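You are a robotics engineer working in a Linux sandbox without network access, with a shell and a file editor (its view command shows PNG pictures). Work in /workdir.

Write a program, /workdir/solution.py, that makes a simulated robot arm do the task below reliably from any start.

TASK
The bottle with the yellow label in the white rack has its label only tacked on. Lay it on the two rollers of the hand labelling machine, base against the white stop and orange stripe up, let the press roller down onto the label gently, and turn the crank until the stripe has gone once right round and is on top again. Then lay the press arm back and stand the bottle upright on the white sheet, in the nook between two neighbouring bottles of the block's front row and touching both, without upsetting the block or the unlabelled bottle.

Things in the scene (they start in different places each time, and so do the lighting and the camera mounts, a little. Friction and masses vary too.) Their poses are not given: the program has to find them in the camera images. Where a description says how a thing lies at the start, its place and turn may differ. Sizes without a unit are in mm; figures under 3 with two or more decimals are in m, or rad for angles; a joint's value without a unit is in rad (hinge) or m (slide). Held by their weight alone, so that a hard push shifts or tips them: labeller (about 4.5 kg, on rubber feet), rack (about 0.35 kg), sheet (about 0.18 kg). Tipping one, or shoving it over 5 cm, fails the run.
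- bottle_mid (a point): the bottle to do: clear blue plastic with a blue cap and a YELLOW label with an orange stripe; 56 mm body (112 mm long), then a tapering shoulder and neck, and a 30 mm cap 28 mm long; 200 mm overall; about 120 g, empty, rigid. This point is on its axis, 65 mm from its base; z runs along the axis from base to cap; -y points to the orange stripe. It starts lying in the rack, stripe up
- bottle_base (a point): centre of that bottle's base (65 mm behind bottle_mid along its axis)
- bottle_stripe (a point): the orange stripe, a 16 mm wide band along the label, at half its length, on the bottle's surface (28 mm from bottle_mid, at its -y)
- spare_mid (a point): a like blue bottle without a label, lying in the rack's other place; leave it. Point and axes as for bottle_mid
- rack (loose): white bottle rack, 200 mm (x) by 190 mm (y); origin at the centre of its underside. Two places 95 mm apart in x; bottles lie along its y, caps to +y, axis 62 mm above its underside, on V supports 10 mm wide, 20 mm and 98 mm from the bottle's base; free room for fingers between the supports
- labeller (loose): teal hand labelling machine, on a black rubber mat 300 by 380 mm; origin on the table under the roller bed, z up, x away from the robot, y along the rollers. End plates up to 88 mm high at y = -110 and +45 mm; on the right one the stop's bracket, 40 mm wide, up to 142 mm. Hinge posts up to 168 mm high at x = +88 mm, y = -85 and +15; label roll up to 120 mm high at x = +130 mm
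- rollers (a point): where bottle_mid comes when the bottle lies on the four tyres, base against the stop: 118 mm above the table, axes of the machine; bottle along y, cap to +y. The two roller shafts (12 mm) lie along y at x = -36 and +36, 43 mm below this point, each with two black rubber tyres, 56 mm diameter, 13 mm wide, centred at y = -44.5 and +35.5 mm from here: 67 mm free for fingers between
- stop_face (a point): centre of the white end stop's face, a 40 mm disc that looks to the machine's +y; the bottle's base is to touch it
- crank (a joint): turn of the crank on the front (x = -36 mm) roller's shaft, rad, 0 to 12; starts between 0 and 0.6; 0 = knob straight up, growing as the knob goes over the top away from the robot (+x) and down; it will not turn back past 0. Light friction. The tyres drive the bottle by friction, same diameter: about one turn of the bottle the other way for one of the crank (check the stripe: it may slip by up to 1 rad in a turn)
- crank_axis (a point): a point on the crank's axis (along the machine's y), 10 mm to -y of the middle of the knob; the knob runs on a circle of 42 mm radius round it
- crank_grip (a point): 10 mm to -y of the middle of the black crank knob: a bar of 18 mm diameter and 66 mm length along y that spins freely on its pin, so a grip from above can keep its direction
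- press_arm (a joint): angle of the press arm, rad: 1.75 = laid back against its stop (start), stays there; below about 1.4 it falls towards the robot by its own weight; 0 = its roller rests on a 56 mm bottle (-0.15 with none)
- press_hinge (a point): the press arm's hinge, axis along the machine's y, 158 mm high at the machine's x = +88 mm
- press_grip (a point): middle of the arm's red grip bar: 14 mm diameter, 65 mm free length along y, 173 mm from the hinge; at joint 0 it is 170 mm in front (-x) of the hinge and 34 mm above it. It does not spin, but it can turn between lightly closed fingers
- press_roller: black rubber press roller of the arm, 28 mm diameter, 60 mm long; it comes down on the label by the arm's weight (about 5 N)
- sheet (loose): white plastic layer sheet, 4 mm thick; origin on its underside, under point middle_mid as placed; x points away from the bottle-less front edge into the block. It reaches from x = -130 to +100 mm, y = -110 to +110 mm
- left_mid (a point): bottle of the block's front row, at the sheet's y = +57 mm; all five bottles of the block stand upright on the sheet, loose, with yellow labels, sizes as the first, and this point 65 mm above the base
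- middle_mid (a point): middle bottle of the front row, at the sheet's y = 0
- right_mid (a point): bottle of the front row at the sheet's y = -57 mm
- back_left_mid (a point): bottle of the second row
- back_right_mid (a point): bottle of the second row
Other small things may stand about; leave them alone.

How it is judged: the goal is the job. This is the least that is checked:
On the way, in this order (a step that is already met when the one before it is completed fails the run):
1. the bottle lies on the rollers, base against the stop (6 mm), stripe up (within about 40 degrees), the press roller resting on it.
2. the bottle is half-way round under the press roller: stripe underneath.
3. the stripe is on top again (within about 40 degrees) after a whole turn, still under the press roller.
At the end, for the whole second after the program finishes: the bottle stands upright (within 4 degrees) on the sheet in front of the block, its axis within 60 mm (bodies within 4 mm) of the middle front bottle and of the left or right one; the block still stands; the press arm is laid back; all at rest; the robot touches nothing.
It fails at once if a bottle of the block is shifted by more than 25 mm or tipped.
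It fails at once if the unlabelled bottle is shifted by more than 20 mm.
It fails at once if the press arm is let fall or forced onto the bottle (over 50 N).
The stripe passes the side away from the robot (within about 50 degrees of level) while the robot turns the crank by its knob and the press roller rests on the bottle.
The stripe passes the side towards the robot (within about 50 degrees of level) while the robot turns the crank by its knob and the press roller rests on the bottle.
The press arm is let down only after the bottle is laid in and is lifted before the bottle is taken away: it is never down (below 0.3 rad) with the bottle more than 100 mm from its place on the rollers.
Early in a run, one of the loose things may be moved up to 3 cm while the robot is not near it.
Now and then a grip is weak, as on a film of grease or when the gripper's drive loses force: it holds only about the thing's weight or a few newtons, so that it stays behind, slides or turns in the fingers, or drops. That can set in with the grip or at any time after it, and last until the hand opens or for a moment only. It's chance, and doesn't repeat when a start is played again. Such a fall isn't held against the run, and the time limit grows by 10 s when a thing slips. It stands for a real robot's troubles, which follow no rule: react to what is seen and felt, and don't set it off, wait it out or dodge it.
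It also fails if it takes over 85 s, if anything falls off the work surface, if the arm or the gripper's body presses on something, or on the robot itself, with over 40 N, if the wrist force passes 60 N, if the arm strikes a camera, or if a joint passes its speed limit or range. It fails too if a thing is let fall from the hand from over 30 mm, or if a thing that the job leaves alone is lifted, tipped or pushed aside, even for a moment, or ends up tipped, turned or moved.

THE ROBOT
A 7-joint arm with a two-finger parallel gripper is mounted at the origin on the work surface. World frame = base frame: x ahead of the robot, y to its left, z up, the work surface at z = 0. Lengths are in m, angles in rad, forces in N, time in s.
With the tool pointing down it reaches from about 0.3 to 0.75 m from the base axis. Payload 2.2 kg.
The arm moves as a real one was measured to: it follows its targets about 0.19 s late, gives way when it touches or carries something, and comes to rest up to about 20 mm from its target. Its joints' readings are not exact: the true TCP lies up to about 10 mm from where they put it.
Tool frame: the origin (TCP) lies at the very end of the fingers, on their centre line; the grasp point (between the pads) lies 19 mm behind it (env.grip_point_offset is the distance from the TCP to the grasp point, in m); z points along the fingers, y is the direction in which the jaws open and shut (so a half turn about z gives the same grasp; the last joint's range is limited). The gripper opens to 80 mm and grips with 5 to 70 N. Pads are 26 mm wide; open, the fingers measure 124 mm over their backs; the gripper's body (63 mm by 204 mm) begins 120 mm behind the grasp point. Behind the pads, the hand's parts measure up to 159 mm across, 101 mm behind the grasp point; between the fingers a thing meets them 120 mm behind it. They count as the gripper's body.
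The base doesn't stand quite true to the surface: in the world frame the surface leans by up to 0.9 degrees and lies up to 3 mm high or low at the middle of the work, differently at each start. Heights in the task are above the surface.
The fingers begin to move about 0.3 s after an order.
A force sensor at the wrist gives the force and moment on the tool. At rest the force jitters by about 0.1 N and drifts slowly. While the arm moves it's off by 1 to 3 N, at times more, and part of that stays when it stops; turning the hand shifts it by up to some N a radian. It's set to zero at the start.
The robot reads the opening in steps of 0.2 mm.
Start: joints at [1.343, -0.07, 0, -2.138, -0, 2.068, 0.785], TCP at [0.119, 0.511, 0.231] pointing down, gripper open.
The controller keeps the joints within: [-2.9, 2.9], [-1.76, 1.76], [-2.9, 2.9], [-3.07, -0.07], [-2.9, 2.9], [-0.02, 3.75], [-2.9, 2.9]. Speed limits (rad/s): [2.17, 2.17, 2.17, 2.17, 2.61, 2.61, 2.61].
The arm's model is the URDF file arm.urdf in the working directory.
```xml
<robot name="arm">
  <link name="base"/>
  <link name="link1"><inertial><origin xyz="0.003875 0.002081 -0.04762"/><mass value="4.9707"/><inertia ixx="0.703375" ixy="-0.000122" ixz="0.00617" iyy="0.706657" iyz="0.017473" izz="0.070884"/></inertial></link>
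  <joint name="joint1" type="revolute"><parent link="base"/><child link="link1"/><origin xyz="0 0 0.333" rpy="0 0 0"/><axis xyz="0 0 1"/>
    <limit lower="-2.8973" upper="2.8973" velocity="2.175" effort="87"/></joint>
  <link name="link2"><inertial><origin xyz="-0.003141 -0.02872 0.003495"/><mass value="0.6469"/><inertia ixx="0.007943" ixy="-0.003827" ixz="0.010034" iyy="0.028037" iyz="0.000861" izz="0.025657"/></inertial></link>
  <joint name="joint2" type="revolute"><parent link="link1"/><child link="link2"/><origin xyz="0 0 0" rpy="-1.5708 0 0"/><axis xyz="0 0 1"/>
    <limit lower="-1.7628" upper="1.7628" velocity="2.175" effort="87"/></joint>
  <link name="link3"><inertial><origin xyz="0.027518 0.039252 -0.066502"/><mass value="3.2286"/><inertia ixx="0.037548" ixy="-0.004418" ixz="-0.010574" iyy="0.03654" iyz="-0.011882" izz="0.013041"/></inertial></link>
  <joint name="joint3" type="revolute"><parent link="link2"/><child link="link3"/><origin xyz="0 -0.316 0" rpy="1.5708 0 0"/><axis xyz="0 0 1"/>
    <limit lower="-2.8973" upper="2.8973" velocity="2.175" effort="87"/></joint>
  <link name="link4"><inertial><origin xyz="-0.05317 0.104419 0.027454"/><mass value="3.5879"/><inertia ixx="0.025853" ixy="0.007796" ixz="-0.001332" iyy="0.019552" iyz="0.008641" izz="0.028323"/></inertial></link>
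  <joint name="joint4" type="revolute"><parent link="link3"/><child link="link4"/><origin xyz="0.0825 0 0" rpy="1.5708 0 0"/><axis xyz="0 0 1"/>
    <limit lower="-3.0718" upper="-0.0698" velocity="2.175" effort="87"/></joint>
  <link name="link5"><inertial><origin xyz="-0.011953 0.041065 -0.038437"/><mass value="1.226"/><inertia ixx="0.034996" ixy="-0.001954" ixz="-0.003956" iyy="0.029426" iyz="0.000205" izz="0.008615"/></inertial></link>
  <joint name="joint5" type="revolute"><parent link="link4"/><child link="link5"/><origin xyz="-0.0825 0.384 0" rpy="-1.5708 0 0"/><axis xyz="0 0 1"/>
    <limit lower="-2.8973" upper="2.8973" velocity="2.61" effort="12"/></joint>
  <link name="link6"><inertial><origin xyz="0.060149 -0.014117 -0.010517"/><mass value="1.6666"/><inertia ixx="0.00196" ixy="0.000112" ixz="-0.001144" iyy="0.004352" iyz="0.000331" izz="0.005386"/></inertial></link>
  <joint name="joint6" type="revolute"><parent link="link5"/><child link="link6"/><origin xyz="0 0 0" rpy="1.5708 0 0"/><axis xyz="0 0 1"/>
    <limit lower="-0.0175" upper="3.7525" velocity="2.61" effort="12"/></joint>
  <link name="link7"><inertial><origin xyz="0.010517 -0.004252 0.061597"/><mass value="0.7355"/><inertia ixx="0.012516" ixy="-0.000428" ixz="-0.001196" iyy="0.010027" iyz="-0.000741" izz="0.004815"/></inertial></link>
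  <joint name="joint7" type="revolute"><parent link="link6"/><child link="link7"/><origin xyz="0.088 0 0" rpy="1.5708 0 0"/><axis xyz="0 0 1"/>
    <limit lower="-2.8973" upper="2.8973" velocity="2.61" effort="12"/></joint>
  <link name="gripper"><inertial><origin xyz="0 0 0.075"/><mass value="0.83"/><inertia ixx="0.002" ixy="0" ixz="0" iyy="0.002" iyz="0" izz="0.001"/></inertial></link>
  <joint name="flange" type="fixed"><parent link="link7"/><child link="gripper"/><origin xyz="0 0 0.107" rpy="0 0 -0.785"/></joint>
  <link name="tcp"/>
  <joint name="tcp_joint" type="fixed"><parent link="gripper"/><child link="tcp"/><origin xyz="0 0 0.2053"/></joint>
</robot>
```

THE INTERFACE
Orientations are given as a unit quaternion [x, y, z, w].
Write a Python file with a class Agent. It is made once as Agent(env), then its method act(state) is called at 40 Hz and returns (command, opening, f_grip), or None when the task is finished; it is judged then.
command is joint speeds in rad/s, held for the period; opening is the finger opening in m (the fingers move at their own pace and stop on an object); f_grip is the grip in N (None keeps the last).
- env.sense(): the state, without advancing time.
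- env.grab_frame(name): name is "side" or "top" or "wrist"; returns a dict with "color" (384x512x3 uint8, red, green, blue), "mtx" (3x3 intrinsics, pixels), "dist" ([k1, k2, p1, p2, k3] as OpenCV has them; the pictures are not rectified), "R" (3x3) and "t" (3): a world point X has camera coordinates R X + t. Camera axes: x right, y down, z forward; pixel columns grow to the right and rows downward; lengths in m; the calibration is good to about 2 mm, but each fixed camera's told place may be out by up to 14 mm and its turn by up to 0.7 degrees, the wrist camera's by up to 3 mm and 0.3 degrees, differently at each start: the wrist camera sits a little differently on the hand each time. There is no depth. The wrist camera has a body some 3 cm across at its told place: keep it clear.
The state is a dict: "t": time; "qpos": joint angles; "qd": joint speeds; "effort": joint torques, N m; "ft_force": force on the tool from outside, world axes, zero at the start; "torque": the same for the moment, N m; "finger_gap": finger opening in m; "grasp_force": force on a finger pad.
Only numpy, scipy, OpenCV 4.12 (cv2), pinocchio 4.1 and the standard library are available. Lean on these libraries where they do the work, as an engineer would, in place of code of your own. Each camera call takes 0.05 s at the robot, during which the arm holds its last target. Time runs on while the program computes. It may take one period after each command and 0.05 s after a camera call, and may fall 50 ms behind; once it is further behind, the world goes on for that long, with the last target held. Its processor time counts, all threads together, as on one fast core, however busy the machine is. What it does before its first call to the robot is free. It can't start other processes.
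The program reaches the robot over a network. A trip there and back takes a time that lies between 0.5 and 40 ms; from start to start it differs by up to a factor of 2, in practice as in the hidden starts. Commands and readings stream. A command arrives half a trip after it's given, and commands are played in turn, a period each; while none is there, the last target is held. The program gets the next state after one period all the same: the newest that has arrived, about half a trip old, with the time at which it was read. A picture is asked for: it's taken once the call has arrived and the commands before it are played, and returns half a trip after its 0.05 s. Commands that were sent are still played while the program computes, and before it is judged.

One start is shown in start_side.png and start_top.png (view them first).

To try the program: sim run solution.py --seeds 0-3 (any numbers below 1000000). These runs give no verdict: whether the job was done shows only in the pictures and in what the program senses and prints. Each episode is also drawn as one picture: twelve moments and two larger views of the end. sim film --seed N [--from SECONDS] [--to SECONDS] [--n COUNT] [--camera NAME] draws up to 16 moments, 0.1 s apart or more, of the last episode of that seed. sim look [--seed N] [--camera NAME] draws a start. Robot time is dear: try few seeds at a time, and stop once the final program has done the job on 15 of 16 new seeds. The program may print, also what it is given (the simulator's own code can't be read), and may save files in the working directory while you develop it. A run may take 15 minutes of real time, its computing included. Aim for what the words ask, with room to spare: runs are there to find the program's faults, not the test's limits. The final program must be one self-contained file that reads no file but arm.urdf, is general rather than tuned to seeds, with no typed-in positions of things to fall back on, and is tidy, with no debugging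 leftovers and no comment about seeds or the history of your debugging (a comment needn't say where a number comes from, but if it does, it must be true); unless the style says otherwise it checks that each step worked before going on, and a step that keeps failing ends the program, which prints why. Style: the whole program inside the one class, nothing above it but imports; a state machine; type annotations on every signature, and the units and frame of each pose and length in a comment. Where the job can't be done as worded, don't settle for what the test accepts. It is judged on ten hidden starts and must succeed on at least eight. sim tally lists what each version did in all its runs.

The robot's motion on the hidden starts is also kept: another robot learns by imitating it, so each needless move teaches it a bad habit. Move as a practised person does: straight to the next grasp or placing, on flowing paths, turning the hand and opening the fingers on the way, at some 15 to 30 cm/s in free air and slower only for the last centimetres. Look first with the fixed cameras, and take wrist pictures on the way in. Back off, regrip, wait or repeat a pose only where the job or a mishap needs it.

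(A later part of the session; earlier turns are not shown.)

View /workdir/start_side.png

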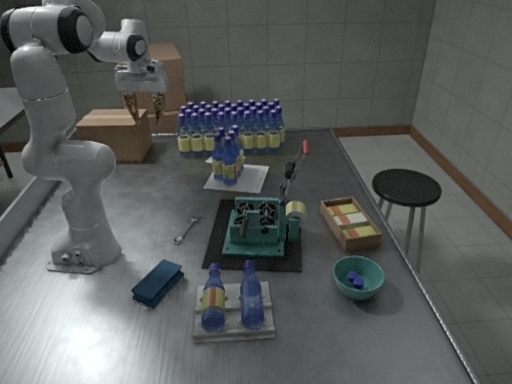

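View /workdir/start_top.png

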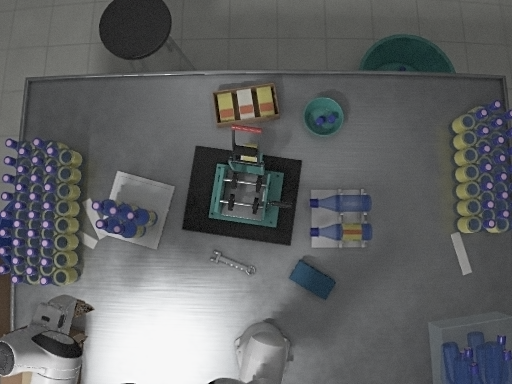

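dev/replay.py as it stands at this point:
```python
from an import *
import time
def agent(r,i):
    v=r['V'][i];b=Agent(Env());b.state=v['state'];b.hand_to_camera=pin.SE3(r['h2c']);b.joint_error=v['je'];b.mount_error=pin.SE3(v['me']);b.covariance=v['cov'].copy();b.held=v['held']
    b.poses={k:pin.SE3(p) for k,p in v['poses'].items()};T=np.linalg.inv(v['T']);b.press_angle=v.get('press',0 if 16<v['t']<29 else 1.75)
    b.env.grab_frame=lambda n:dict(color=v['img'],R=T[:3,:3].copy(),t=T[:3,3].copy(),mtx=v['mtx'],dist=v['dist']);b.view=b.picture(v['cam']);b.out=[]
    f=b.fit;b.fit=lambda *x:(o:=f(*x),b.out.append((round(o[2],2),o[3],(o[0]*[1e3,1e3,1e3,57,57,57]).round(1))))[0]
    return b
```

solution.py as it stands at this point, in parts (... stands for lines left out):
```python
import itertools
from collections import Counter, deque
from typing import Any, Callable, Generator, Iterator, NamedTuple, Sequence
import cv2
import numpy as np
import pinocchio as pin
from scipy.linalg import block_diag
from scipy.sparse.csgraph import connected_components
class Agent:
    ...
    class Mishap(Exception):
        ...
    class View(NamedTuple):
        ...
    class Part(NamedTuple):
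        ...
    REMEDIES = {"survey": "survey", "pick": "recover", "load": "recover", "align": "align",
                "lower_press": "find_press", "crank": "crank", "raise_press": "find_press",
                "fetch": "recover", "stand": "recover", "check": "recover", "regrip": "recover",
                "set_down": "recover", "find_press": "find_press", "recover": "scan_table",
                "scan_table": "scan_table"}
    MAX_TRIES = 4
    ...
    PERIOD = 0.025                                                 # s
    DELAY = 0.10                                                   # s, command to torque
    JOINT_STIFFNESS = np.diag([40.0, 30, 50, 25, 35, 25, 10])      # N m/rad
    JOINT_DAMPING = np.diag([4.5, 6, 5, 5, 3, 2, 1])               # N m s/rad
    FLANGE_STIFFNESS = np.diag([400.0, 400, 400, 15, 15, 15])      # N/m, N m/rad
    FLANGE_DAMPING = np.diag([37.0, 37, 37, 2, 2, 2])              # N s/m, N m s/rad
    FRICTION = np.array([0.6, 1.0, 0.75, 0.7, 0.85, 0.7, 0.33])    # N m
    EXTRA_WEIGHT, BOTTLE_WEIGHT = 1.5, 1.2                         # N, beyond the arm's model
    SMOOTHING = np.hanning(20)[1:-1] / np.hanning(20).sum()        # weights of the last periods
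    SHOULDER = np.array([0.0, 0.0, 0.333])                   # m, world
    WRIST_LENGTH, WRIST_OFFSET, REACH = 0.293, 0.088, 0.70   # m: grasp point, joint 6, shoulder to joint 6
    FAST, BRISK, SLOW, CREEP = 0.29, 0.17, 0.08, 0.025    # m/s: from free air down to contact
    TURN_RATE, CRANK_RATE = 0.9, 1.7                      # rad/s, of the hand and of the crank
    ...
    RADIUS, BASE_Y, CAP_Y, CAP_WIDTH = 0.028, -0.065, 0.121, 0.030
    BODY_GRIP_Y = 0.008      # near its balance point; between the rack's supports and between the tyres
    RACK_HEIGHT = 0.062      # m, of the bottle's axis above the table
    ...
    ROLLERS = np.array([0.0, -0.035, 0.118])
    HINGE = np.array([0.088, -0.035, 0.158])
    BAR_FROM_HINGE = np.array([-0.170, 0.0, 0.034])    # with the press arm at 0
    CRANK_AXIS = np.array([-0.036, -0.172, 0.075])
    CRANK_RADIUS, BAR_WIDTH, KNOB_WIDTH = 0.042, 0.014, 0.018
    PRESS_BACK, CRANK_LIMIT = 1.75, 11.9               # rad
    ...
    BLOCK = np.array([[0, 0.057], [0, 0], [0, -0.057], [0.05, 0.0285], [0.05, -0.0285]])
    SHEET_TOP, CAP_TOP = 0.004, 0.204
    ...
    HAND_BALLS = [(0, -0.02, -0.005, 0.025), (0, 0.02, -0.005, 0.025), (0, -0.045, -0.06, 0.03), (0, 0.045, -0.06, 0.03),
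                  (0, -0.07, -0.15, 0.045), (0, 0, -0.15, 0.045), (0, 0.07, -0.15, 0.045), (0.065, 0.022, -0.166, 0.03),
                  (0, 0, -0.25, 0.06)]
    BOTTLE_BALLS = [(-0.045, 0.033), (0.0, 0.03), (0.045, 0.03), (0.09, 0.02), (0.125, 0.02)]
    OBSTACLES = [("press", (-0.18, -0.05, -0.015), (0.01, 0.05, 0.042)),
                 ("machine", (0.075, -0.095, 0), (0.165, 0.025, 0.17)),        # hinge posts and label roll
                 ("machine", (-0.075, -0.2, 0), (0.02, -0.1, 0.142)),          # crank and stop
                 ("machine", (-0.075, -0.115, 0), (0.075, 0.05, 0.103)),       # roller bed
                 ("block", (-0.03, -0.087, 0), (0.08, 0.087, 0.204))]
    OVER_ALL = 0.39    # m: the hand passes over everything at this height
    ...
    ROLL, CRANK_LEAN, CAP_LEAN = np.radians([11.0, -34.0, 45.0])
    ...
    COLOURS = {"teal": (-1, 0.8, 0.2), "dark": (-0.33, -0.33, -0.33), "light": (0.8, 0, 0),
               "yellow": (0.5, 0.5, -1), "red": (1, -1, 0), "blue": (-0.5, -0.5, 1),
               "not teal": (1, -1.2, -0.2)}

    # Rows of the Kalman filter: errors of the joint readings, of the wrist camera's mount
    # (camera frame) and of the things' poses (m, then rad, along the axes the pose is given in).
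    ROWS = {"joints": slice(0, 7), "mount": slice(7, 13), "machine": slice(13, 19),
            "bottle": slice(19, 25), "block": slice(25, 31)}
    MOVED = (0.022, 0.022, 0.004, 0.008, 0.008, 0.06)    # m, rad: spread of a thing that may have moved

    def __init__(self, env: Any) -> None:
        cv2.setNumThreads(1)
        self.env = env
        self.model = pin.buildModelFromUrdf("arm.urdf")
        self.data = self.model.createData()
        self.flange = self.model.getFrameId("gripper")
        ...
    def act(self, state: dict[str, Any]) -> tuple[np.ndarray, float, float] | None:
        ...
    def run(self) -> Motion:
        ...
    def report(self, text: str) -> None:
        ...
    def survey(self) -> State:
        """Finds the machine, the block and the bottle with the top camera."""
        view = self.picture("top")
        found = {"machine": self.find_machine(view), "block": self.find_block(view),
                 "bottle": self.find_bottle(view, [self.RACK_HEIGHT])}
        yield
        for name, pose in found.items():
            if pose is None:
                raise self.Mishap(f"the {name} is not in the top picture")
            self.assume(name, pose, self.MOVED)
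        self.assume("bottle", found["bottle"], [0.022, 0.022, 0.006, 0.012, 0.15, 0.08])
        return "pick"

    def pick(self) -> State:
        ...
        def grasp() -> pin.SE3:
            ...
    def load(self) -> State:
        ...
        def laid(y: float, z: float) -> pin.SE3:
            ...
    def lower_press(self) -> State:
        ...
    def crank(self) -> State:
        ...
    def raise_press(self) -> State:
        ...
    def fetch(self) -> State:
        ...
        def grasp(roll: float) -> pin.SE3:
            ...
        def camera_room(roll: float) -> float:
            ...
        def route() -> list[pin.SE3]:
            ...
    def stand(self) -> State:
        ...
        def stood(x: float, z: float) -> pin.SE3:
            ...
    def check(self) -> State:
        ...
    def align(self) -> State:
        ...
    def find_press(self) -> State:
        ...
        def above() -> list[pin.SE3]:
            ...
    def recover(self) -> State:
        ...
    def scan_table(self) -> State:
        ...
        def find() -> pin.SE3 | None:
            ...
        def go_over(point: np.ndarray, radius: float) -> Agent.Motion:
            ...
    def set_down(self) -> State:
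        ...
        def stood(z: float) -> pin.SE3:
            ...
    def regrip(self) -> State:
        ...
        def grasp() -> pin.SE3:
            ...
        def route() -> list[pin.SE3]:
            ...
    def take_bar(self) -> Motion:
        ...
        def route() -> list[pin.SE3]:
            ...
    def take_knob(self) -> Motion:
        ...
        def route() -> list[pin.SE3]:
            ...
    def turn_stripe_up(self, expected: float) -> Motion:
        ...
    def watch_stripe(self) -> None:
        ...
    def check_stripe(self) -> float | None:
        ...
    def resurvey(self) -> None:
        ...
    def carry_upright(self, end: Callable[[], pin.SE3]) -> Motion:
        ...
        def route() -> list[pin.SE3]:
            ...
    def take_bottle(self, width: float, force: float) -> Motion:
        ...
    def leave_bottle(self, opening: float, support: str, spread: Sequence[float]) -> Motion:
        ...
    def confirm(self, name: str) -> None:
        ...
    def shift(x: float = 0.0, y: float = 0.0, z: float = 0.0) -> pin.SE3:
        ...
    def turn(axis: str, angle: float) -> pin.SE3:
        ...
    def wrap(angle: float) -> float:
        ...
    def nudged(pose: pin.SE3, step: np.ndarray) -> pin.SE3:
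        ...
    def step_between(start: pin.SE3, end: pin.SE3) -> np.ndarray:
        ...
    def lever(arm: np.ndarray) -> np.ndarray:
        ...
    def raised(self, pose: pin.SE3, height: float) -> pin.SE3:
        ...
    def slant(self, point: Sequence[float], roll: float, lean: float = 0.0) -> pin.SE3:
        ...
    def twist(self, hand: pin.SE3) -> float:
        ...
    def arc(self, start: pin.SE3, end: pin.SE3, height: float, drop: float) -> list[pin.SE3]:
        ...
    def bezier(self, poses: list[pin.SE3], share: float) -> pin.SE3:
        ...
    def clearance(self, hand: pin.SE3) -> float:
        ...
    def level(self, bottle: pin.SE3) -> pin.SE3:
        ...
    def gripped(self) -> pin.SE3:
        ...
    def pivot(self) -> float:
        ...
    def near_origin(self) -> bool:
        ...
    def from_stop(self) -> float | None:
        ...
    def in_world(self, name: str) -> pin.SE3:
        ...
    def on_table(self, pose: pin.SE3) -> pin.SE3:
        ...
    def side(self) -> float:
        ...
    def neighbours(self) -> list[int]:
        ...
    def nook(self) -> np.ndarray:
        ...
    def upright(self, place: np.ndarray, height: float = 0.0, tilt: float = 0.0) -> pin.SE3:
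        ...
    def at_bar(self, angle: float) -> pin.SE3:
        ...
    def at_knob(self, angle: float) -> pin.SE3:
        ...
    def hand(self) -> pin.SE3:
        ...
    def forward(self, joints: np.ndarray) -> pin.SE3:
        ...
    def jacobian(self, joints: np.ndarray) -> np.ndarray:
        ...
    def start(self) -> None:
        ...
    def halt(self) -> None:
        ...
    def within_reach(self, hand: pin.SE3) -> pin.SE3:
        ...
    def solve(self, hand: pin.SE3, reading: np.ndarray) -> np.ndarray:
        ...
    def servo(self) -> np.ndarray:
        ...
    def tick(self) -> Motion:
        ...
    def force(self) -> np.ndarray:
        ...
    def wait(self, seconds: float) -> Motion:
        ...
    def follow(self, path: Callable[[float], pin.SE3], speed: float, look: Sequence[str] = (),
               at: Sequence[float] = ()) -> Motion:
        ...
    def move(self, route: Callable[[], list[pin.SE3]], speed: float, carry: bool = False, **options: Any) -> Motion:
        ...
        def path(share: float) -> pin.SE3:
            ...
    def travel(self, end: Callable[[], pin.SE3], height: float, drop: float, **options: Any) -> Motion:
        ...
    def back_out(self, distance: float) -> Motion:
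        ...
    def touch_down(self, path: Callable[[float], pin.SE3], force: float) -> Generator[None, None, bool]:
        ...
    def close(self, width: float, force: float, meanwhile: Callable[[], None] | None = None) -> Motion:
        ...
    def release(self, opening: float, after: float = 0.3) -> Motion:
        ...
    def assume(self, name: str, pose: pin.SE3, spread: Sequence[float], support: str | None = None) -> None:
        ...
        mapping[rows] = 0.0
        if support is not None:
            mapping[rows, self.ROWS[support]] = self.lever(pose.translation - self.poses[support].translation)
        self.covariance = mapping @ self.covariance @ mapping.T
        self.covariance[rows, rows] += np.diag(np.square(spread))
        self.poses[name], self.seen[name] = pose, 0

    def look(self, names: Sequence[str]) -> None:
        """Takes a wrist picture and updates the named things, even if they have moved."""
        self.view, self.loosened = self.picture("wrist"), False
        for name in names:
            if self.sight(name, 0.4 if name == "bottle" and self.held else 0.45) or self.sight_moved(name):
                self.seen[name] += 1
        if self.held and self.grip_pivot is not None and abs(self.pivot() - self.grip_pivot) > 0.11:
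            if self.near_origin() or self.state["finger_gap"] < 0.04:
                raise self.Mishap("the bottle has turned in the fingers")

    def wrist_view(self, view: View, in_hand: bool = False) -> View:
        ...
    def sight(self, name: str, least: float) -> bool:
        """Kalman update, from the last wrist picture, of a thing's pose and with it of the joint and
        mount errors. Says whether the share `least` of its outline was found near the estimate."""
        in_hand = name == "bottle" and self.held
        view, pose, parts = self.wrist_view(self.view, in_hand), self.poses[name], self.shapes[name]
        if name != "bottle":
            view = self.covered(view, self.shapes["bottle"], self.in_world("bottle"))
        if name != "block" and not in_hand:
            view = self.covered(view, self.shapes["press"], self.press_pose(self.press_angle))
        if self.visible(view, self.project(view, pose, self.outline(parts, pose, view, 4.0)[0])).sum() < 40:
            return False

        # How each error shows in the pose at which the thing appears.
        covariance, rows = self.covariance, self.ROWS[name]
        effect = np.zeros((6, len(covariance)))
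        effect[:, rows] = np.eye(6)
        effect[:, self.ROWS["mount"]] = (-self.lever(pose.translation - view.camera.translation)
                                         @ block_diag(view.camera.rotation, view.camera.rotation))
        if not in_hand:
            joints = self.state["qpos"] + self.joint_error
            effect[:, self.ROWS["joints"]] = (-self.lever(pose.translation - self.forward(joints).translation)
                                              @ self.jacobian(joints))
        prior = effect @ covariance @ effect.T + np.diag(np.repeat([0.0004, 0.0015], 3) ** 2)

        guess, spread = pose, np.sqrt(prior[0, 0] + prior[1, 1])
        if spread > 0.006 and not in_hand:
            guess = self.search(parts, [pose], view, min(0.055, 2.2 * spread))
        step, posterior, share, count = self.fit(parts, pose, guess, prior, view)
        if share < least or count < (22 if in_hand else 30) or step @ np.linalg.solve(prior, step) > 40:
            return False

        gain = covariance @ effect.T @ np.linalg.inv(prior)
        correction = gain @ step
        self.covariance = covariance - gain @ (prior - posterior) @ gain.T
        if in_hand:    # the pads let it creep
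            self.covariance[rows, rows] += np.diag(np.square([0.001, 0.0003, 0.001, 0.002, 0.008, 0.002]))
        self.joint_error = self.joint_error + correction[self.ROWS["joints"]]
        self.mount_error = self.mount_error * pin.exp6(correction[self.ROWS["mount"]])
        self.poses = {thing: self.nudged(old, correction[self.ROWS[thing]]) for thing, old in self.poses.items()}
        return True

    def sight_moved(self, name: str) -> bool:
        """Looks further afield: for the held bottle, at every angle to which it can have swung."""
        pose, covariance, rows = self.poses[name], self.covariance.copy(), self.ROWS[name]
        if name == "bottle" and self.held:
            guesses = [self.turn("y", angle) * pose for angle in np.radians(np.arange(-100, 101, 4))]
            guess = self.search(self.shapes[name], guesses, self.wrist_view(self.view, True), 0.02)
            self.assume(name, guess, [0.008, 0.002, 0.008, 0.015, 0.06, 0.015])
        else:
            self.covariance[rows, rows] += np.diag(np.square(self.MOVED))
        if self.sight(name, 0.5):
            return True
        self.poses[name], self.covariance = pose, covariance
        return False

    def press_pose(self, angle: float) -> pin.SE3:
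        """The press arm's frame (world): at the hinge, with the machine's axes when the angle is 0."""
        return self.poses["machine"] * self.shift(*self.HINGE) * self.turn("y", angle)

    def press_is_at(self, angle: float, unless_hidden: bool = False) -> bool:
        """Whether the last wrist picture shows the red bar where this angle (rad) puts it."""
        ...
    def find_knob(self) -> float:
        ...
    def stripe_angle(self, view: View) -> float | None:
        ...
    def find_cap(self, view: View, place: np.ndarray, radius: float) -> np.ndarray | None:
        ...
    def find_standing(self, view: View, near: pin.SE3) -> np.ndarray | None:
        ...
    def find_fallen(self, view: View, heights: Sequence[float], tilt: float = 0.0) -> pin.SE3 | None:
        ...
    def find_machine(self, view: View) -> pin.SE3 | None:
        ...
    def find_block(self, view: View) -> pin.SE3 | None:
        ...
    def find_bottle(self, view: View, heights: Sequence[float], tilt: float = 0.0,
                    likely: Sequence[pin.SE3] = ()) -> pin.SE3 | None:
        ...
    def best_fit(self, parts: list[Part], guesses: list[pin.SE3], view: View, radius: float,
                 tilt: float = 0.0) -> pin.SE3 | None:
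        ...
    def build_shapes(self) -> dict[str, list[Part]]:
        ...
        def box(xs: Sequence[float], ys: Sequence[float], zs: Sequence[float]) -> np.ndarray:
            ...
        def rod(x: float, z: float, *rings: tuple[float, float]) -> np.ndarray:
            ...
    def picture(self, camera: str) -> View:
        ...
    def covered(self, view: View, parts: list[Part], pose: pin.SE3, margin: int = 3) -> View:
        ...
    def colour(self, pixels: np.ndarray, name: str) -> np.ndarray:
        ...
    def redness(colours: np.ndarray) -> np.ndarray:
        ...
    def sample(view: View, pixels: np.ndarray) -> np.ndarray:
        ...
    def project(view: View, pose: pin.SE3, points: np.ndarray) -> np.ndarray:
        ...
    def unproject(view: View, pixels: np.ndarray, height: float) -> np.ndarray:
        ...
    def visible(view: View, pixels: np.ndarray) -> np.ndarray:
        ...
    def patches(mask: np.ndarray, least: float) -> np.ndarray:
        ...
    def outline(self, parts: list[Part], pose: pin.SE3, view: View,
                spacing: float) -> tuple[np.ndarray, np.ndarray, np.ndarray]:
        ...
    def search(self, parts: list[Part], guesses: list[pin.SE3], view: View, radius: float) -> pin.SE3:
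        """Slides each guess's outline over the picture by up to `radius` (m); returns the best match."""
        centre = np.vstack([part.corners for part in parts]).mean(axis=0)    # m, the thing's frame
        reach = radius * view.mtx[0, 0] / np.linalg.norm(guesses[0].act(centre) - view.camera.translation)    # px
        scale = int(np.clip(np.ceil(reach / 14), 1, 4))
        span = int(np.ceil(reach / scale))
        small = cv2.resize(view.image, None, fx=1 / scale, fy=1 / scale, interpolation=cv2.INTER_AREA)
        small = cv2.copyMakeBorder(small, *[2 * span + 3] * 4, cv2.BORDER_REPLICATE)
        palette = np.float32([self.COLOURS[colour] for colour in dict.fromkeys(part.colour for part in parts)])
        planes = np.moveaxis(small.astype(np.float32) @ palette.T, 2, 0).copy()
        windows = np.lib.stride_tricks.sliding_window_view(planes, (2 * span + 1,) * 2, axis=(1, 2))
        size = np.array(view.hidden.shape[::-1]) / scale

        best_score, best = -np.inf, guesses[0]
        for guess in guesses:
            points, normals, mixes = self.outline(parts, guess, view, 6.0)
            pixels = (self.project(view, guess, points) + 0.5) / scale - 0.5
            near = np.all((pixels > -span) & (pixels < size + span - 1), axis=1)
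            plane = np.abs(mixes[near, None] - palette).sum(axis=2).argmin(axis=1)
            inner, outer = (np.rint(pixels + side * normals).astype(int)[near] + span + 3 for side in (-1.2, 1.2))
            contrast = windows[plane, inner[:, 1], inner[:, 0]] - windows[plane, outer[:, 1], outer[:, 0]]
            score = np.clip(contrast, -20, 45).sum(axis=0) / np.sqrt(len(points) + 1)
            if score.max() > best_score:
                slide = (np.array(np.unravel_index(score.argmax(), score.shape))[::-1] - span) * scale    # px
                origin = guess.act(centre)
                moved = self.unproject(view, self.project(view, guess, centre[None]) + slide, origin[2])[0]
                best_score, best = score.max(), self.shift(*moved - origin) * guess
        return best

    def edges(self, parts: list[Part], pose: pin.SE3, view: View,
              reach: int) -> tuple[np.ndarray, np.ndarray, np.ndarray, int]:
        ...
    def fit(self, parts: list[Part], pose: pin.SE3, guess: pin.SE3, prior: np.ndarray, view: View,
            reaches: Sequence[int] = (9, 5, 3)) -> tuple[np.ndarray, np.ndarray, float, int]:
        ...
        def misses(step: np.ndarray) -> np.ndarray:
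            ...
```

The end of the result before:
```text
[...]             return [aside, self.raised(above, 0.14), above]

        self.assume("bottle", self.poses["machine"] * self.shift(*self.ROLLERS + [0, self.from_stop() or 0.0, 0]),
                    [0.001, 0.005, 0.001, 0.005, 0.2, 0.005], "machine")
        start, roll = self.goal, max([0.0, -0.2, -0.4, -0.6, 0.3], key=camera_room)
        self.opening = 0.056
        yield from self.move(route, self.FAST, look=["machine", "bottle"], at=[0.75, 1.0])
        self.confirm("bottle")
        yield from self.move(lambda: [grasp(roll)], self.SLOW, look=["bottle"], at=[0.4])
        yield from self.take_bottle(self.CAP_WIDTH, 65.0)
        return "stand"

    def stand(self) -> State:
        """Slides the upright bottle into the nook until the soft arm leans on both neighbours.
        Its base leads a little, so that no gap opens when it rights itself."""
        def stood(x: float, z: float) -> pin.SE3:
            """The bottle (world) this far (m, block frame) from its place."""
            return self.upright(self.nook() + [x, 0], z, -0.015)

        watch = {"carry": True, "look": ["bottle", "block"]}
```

```bash
cd /workdir && cat > dev/t_first.py <<'P'
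import sys;sys.path[:0]=['/workdir/dev']
from replay import *
from collections import Counter
C=Counter();T=[]
for s in range(1,10):
  r=R(s);V=r['V']
  for name in ('bottle','machine'):
    first=[f['v'] for f in r['FIT'] if f['name']==name and V[f['v']]['cam']=='wrist'][0]
    last=first+2
    for i in (first,first+1):
      b=agent(r,i);b.held=V[i]['held'];b.covariance=V[first]['cov'].copy();b.joint_error=V[first]['je'];b.mount_error=pin.SE3(V[first]['me']);true=pin.SE3(V[last+1]['poses'][name])
      keep=dict(b.poses),b.covariance.copy(),b.joint_error,b.mount_error
      for rad in (.04,.06):
        for ang in np.arange(8)*np.pi/4:
          b.poses,b.covariance,b.joint_error,b.mount_error=dict(keep[0]),keep[1].copy(),keep[2],keep[3]
          b.poses[name]=b.shift(rad*np.cos(ang),rad*np.sin(ang))*true;b.seen.clear();t=time.process_time();b.look([name]);T.append(time.process_time()-t)
          e=np.linalg.norm((b.poses[name].translation-true.translation)[:2]);k='miss' if not b.seen[name] else 'ok' if e<.02 else 'WRONG'
          C[name,rad,k]+=1
          if k=='WRONG': print(s,name,i,rad,round(ang,1),round(e,3),b.out[-1][:2])
for k in sorted(C): print(k,C[k])
print(np.percentile(T,[50,95,100]))
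P
python3 dev/t_first.py
```

```text
1 machine 7 0.06 1.6 0.022 (0.52, 85)
1 machine 7 0.06 2.4 0.021 (0.5, 82)
1 machine 7 0.06 4.7 0.082 (0.55, 134)
1 machine 7 0.06 5.5 0.08 (0.55, 135)
1 machine 8 0.06 1.6 0.073 (0.53, 106)
2 machine 5 0.04 1.6 0.023 (0.56, 53)
2 machine 5 0.06 0.8 0.024 (0.56, 52)
2 machine 5 0.06 1.6 0.029 (0.57, 50)
2 machine 5 0.06 2.4 0.027 (0.58, 53)
2 machine 6 0.06 1.6 0.068 (0.5, 97)
2 machine 6 0.06 4.7 0.043 (0.55, 137)
3 machine 12 0.06 1.6 0.08 (0.53, 113)
4 bottle 1 0.04 0.0 0.094 (0.68, 55)
4 bottle 1 0.06 0.0 0.094 (0.66, 51)
4 bottle 1 0.06 5.5 0.097 (0.65, 51)
4 machine 7 0.06 1.6 0.079 (0.51, 111)
4 machine 7 0.06 4.7 0.079 (0.5, 104)
5 bottle 1 0.04 0.0 0.095 (0.5, 55)
5 bottle 1 0.04 5.5 0.102 (0.56, 65)
5 bottle 1 0.06 0.0 0.096 (0.5, 57)
5 bottle 1 0.06 5.5 0.105 (0.56, 64)
5 machine 6 0.04 5.5 0.043 (0.52, 101)
5 machine 6 0.06 1.6 0.024 (0.65, 77)
5 machine 6 0.06 4.7 0.081 (0.52, 120)
5 machine 7 0.06 1.6 0.066 (0.57, 110)
7 machine 11 0.06 0.0 0.023 (0.65, 66)
7 machine 11 0.06 3.1 0.059 (0.67, 52)
7 machine 12 0.06 0.0 0.022 (0.66, 67)
7 machine 12 0.06 3.1 0.026 (0.62, 61)
9 machine 5 0.06 1.6 0.027 (0.5, 65)
9 machine 6 0.06 4.7 0.079 (0.55, 134)
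('bottle', 0.04, 'WRONG') 3
('bottle', 0.04, 'miss') 88
('bottle', 0.04, 'ok') 53
('bottle', 0.06, 'WRONG') 4
('bottle', 0.06, 'miss') 92
('bottle', 0.06, 'ok') 48
('machine', 0.04, 'WRONG') 2
('machine', 0.04, 'miss') 4
('machine', 0.04, 'ok') 138
('machine', 0.06, 'WRONG') 22
('machine', 0.06, 'miss') 28
('machine', 0.06, 'ok') 94
[0.0091 0.0161 0.0209]
```

```bash
cd /workdir && python3 - <<'P'
s=open('solution.py').read()
def rep(a,b,n=1):
    global s
    assert s.count(a)==n,(a,s.count(a));s=s.replace(a,b)
rep('''            self.assume(name, pose, self.MOVED)
        self.assume("bottle", found["bottle"], [0.022, 0.022, 0.006, 0.012, 0.15, 0.08])
''','''        self.assume("machine", found["machine"], self.TOP_VIEW)    # the error that all three share
        self.assume("block", found["block"], self.MOVED, "machine")
        self.assume("bottle", found["bottle"], [0.016, 0.016, 0.004, 0.01, 0.15, 0.08], "machine")
        self.doubt("machine")
''')
rep('''    MOVED = (0.022, 0.022, 0.004, 0.008, 0.008, 0.06)    # m, rad: spread of a thing that may have moved
''','''    TOP_VIEW = (0.016, 0.016, 0.003, 0.008, 0.008, 0.008)    # m, rad: spread of a pose from the top camera
    MOVED = (0.016, 0.016, 0.002, 0.003, 0.003, 0.06)        # m, rad: of a thing that may have been moved
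''')
rep('''    def look(self''','''    def doubt(self, name: str) -> None:
        """Allows for the thing having been moved."""
        rows = self.ROWS[name]
        self.covariance[rows, rows] += np.diag(np.square(self.MOVED))

    def look(self''')
rep('''pose, covariance, rows = self.poses[name], self.covariance.copy(), self.ROWS[name]''','''pose, covariance = self.poses[name], self.covariance.copy()''')
rep('''            self.covariance[rows, rows] += np.diag(np.square(self.MOVED))
        if self.sight''','''            self.doubt(name)
        if self.sight''')
rep('''            guess = self.search(parts, [pose], view, min(0.055, 2.2 * spread))
''','''            guess, least = self.search(parts, [pose], view, min(0.07, 2.2 * spread)), 0.6
            if name == "bottle" and not self.label_shows(view, guess):
                return False
''')
rep('''    def press_pose(self''','''    def label_shows(self, view: View, pose: pin.SE3) -> bool:
        """Whether the bottle at this pose (world) has a label, unlike the spare one."""
        pixels = self.project(view, pose, np.array(list(itertools.product((-0.02, 0, 0.02), repeat=3))))
        pixels = pixels[self.visible(view, pixels)]
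        return len(pixels) > 2 and np.percentile(self.colour(self.sample(view, pixels), "yellow"), 70) > 8

    def press_pose(self''')
rep('''        small = cv2.resize(view.image, None, fx=1 / scale, fy=1 / scale, interpolation=cv2.INTER_AREA)
        small = cv2.copyMakeBorder(small, *[2 * span + 3] * 4, cv2.BORDER_REPLICATE)
''','''        small, hidden = (cv2.resize(image, None, fx=1 / scale, fy=1 / scale, interpolation=cv2.INTER_AREA)
                         for image in (view.image, view.hidden))
''')
rep('''        planes = np.moveaxis(small.astype(np.float32) @ palette.T, 2, 0).copy()
''','''        planes = np.where(hidden, np.float32("nan"), np.moveaxis(small.astype(np.float32) @ palette.T, 2, 0))
        planes = np.pad(planes, [(0, 0)] + [(2 * span + 3,) * 2] * 2, constant_values=np.nan)
''')
rep("score = np.clip(contrast, -20, 45).sum(axis=0) /","score = np.nansum(np.clip(contrast, -20, 45), axis=0) /")
open('solution.py','w').write(s)
P
cat > dev/t_seq.py <<'P'
import sys;sys.path[:0]=['/workdir/dev']
from replay import *
from collections import Counter
C=Counter();T=[]
for s in range(1,10):
  r=R(s);V=r['V']
  for name in ('bottle','machine'):
    idx=sorted({f['v'] for f in r['FIT'] if f['name']==name and V[f['v']]['cam']=='wrist' and V[f['v']]['held']==(name=='machine')})[:4 if name=='machine' else 3]
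    true=pin.SE3(V[idx[-1]+1]['poses'][name]);first=idx[0]
    if V[idx[-1]+1]['held'] and name=='bottle': true=pin.SE3(V[idx[-1]]['poses'][name])
    ags=[agent(r,i) for i in idx]
    for rad in (0,.03,.045,.06):
      for ang in np.arange(8 if rad else 1)*np.pi/4:
        b=ags[0];P={k:pin.SE3(p) for k,p in V[first]['poses'].items()};P[name]=b.shift(rad*np.cos(ang),rad*np.sin(ang))*true
        cov=V[first]['cov'].copy();rows=b.ROWS[name];cov[rows]=0;cov[:,rows]=0;cov[rows,rows]=np.diag(np.square([.02,.02,.005,.01,.01 if name=='machine' else .15,.06]));st=(P,cov,V[first]['je'],pin.SE3(V[first]['me']));n=0
        for b in ags:
          b.poses,b.covariance,b.joint_error,b.mount_error=st;b.seen.clear();t=time.process_time();b.look([name]);T.append(time.process_time()-t);n+=b.seen[name];st=(b.poses,b.covariance,b.joint_error,b.mount_error)
        e=np.linalg.norm((b.poses[name].translation-true.translation)[:2]);k='miss' if not n else 'ok' if e<.01 else 'WRONG'
        C[name,rad,k]+=1
        if k!='ok': print(k,s,name,rad,round(ang,1),round(e,3),[x.out[-1][:2] for x in ags if x.out])
for k in sorted(C): print(k,C[k])
print(np.percentile(T,[50,95,100]))
P
python3 dev/t_seq.py; cat dev/t_survey.py
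```

```text
WRONG 1 bottle 0.03 3.9 0.01 [(0.8, 110), (0.83, 173)]
WRONG 1 bottle 0.045 3.9 0.013 [(0.8, 111), (0.83, 173)]
WRONG 1 bottle 0.045 4.7 0.011 [(0.81, 111), (0.84, 175)]
WRONG 1 bottle 0.06 3.1 0.01 [(0.82, 113), (0.82, 171)]
WRONG 1 bottle 0.06 3.9 0.014 [(0.8, 110), (0.83, 174)]
WRONG 1 bottle 0.06 4.7 0.013 [(0.79, 109), (0.83, 172)]
WRONG 2 bottle 0.03 3.9 0.011 [(0.8, 122), (0.84, 233)]
WRONG 2 bottle 0.045 0.0 0.011 [(0.8, 122), (0.83, 231)]
WRONG 2 bottle 0.045 3.1 0.012 [(0.82, 124), (0.84, 234)]
WRONG 2 bottle 0.045 3.9 0.014 [(0.82, 124), (0.84, 234)]
WRONG 2 bottle 0.06 0.0 0.014 [(0.78, 119), (0.83, 232)]
WRONG 2 bottle 0.06 0.8 0.012 [(0.8, 122), (0.84, 234)]
WRONG 2 bottle 0.06 3.1 0.014 [(0.81, 123), (0.84, 233)]
WRONG 2 bottle 0.06 3.9 0.016 [(0.81, 123), (0.84, 233)]
WRONG 3 bottle 0.045 0.0 0.01 [(0.68, 84), (0.81, 172), (0.77, 191)]
WRONG 3 bottle 0.045 0.8 0.013 [(0.69, 87), (0.8, 170), (0.79, 196)]
WRONG 3 bottle 0.045 1.6 0.01 [(0.71, 90), (0.8, 171), (0.79, 195)]
WRONG 3 bottle 0.06 0.0 0.012 [(0.69, 87), (0.8, 171), (0.79, 195)]
WRONG 3 bottle 0.06 0.8 0.015 [(0.68, 86), (0.81, 172), (0.78, 194)]
WRONG 3 bottle 0.06 1.6 0.012 [(0.69, 88), (0.8, 171), (0.79, 195)]
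miss 3 machine 0.06 1.6 0.06 [(0.38, 63), (0.52, 112), (0.53, 135), (0.5, 129)]
WRONG 4 bottle 0.045 0.8 0.01 [(0.69, 59), (0.84, 125), (0.8, 202)]
WRONG 4 bottle 0.06 0.0 0.012 [(0.72, 62), (0.81, 120), (0.8, 204)]
WRONG 4 bottle 0.06 0.8 0.012 [(0.7, 60), (0.84, 124), (0.81, 205)]
WRONG 5 bottle 0.06 0.8 0.01 [(0.77, 117), (0.81, 200)]
WRONG 5 machine 0.045 2.4 0.011 [(0.63, 95), (0.77, 189), (0.75, 180), (0.73, 153)]
WRONG 5 machine 0.06 2.4 0.017 [(0.61, 90), (0.77, 188), (0.74, 178), (0.72, 150)]
WRONG 5 machine 0.06 4.7 0.081 [(0.52, 120), (0.64, 142), (0.43, 86), (0.34, 62)]
WRONG 6 bottle 0.045 0.8 0.01 [(0.78, 149), (0.82, 180), (0.79, 227)]
WRONG 6 bottle 0.06 0.8 0.012 [(0.77, 148), (0.83, 183), (0.8, 230)]
WRONG 6 bottle 0.06 1.6 0.01 [(0.77, 149), (0.83, 182), (0.8, 229)]
WRONG 7 bottle 0.045 0.0 0.01 [(0.58, 52), (0.78, 135), (0.86, 247)]
WRONG 7 bottle 0.045 0.8 0.01 [(0.61, 54), (0.8, 138), (0.86, 245)]
WRONG 7 bottle 0.045 3.1 0.011 [(0.63, 56), (0.8, 138), (0.86, 245)]
WRONG 7 bottle 0.06 0.0 0.012 [(0.56, 50), (0.79, 137), (0.86, 247)]
WRONG 7 bottle 0.06 0.8 0.012 [(0.61, 54), (0.8, 139), (0.88, 250)]
WRONG 7 bottle 0.06 3.1 0.012 [(0.58, 52), (0.8, 139), (0.85, 242)]
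WRONG 7 bottle 0.06 3.9 0.015 [(0.56, 50), (0.78, 135), (0.86, 245)]
WRONG 9 bottle 0.06 0.8 0.012 [(0.69, 76), (0.82, 175), (0.82, 234)]
WRONG 9 bottle 0.06 1.6 0.01 [(0.7, 77), (0.83, 177), (0.79, 228)]
('bottle', 0, 'ok') 9
('bottle', 0.03, 'WRONG') 2
('bottle', 0.03, 'ok') 70
('bottle', 0.045, 'WRONG') 13
('bottle', 0.045, 'ok') 59
('bottle', 0.06, 'WRONG') 21
('bottle', 0.06, 'ok') 51
('machine', 0, 'ok') 9
('machine', 0.03, 'ok') 72
('machine', 0.045, 'WRONG') 1
('machine', 0.045, 'ok') 71
('machine', 0.06, 'WRONG') 2
('machine', 0.06, 'miss') 1
('machine', 0.06, 'ok') 69
[0.0084 0.0197 0.0267]
import sys,os,time;os.chdir('/workdir');sys.path[:0]=['/workdir','/workdir/dev']
from u import *
from solution import Agent
class Env:
    grip_point_offset=.0189
    def grab_frame(s,n): return s.d[n]
def overlay(a,view,name,pose,im,s,col=(255,0,0)):
    for c,V,_ in a.shapes[name]:
        uv=(a.project(view,pose,V)+.5)*s-.5;cv2.polylines(im,[cv2.convexHull((np.clip(uv,-5000,5000)*16).astype(np.int32))],True,col,1,cv2.LINE_AA,4)
if __name__=='__main__':
  ims=[];L={}
  for i in range(int(sys.argv[1]),int(sys.argv[2])):
    e=Env();e.d=load(i);a=Agent(e);a.state=e.d['s'];v=a.picture('top');sh=[]
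    _f=a.fit;a.fit=lambda *x:(r:=_f(*x),sh.append(round(r[2],2)))[0]
    im=cv2.resize(v.image,None,fx=2,fy=2);o='%2d '%i;L[i]={}
    for n,f in (('machine',a.find_machine),('block',a.find_block),('bottle',lambda v:a.find_bottle(v,[.062]))):
        t=time.process_time();p=f(v);t=time.process_time()-t
        if p is None: o+=' NONE';continue
        L[i][n]=p.homogeneous
        overlay(a,v,n,p,im,2);o+=' | %.3f %6.3f %4.0f (%3.0fms)'%(*p.translation[:2],np.degrees(np.arctan2(p.rotation[1,0],p.rotation[0,0])),t*1e3)
    ims.append(im[140:560,120:900])
    if 'NONE' in o: print(o,sh);continue
    M=np.linalg.inv(L[i]['machine']);B=(M@L[i]['block']@np.c_[Agent.BLOCK,np.zeros(5),np.ones(5)].T).T;k=B[:,1].argmin()
    print(o,sh,B[k,:2].round(3),(M@L[i]['bottle'])[:2,3].round(3))
  pickle.dump(L,open('data/layouts%s.pkl'%sys.argv[1],'wb'))
  save('a',grid(ims[:12],3),.8)
```

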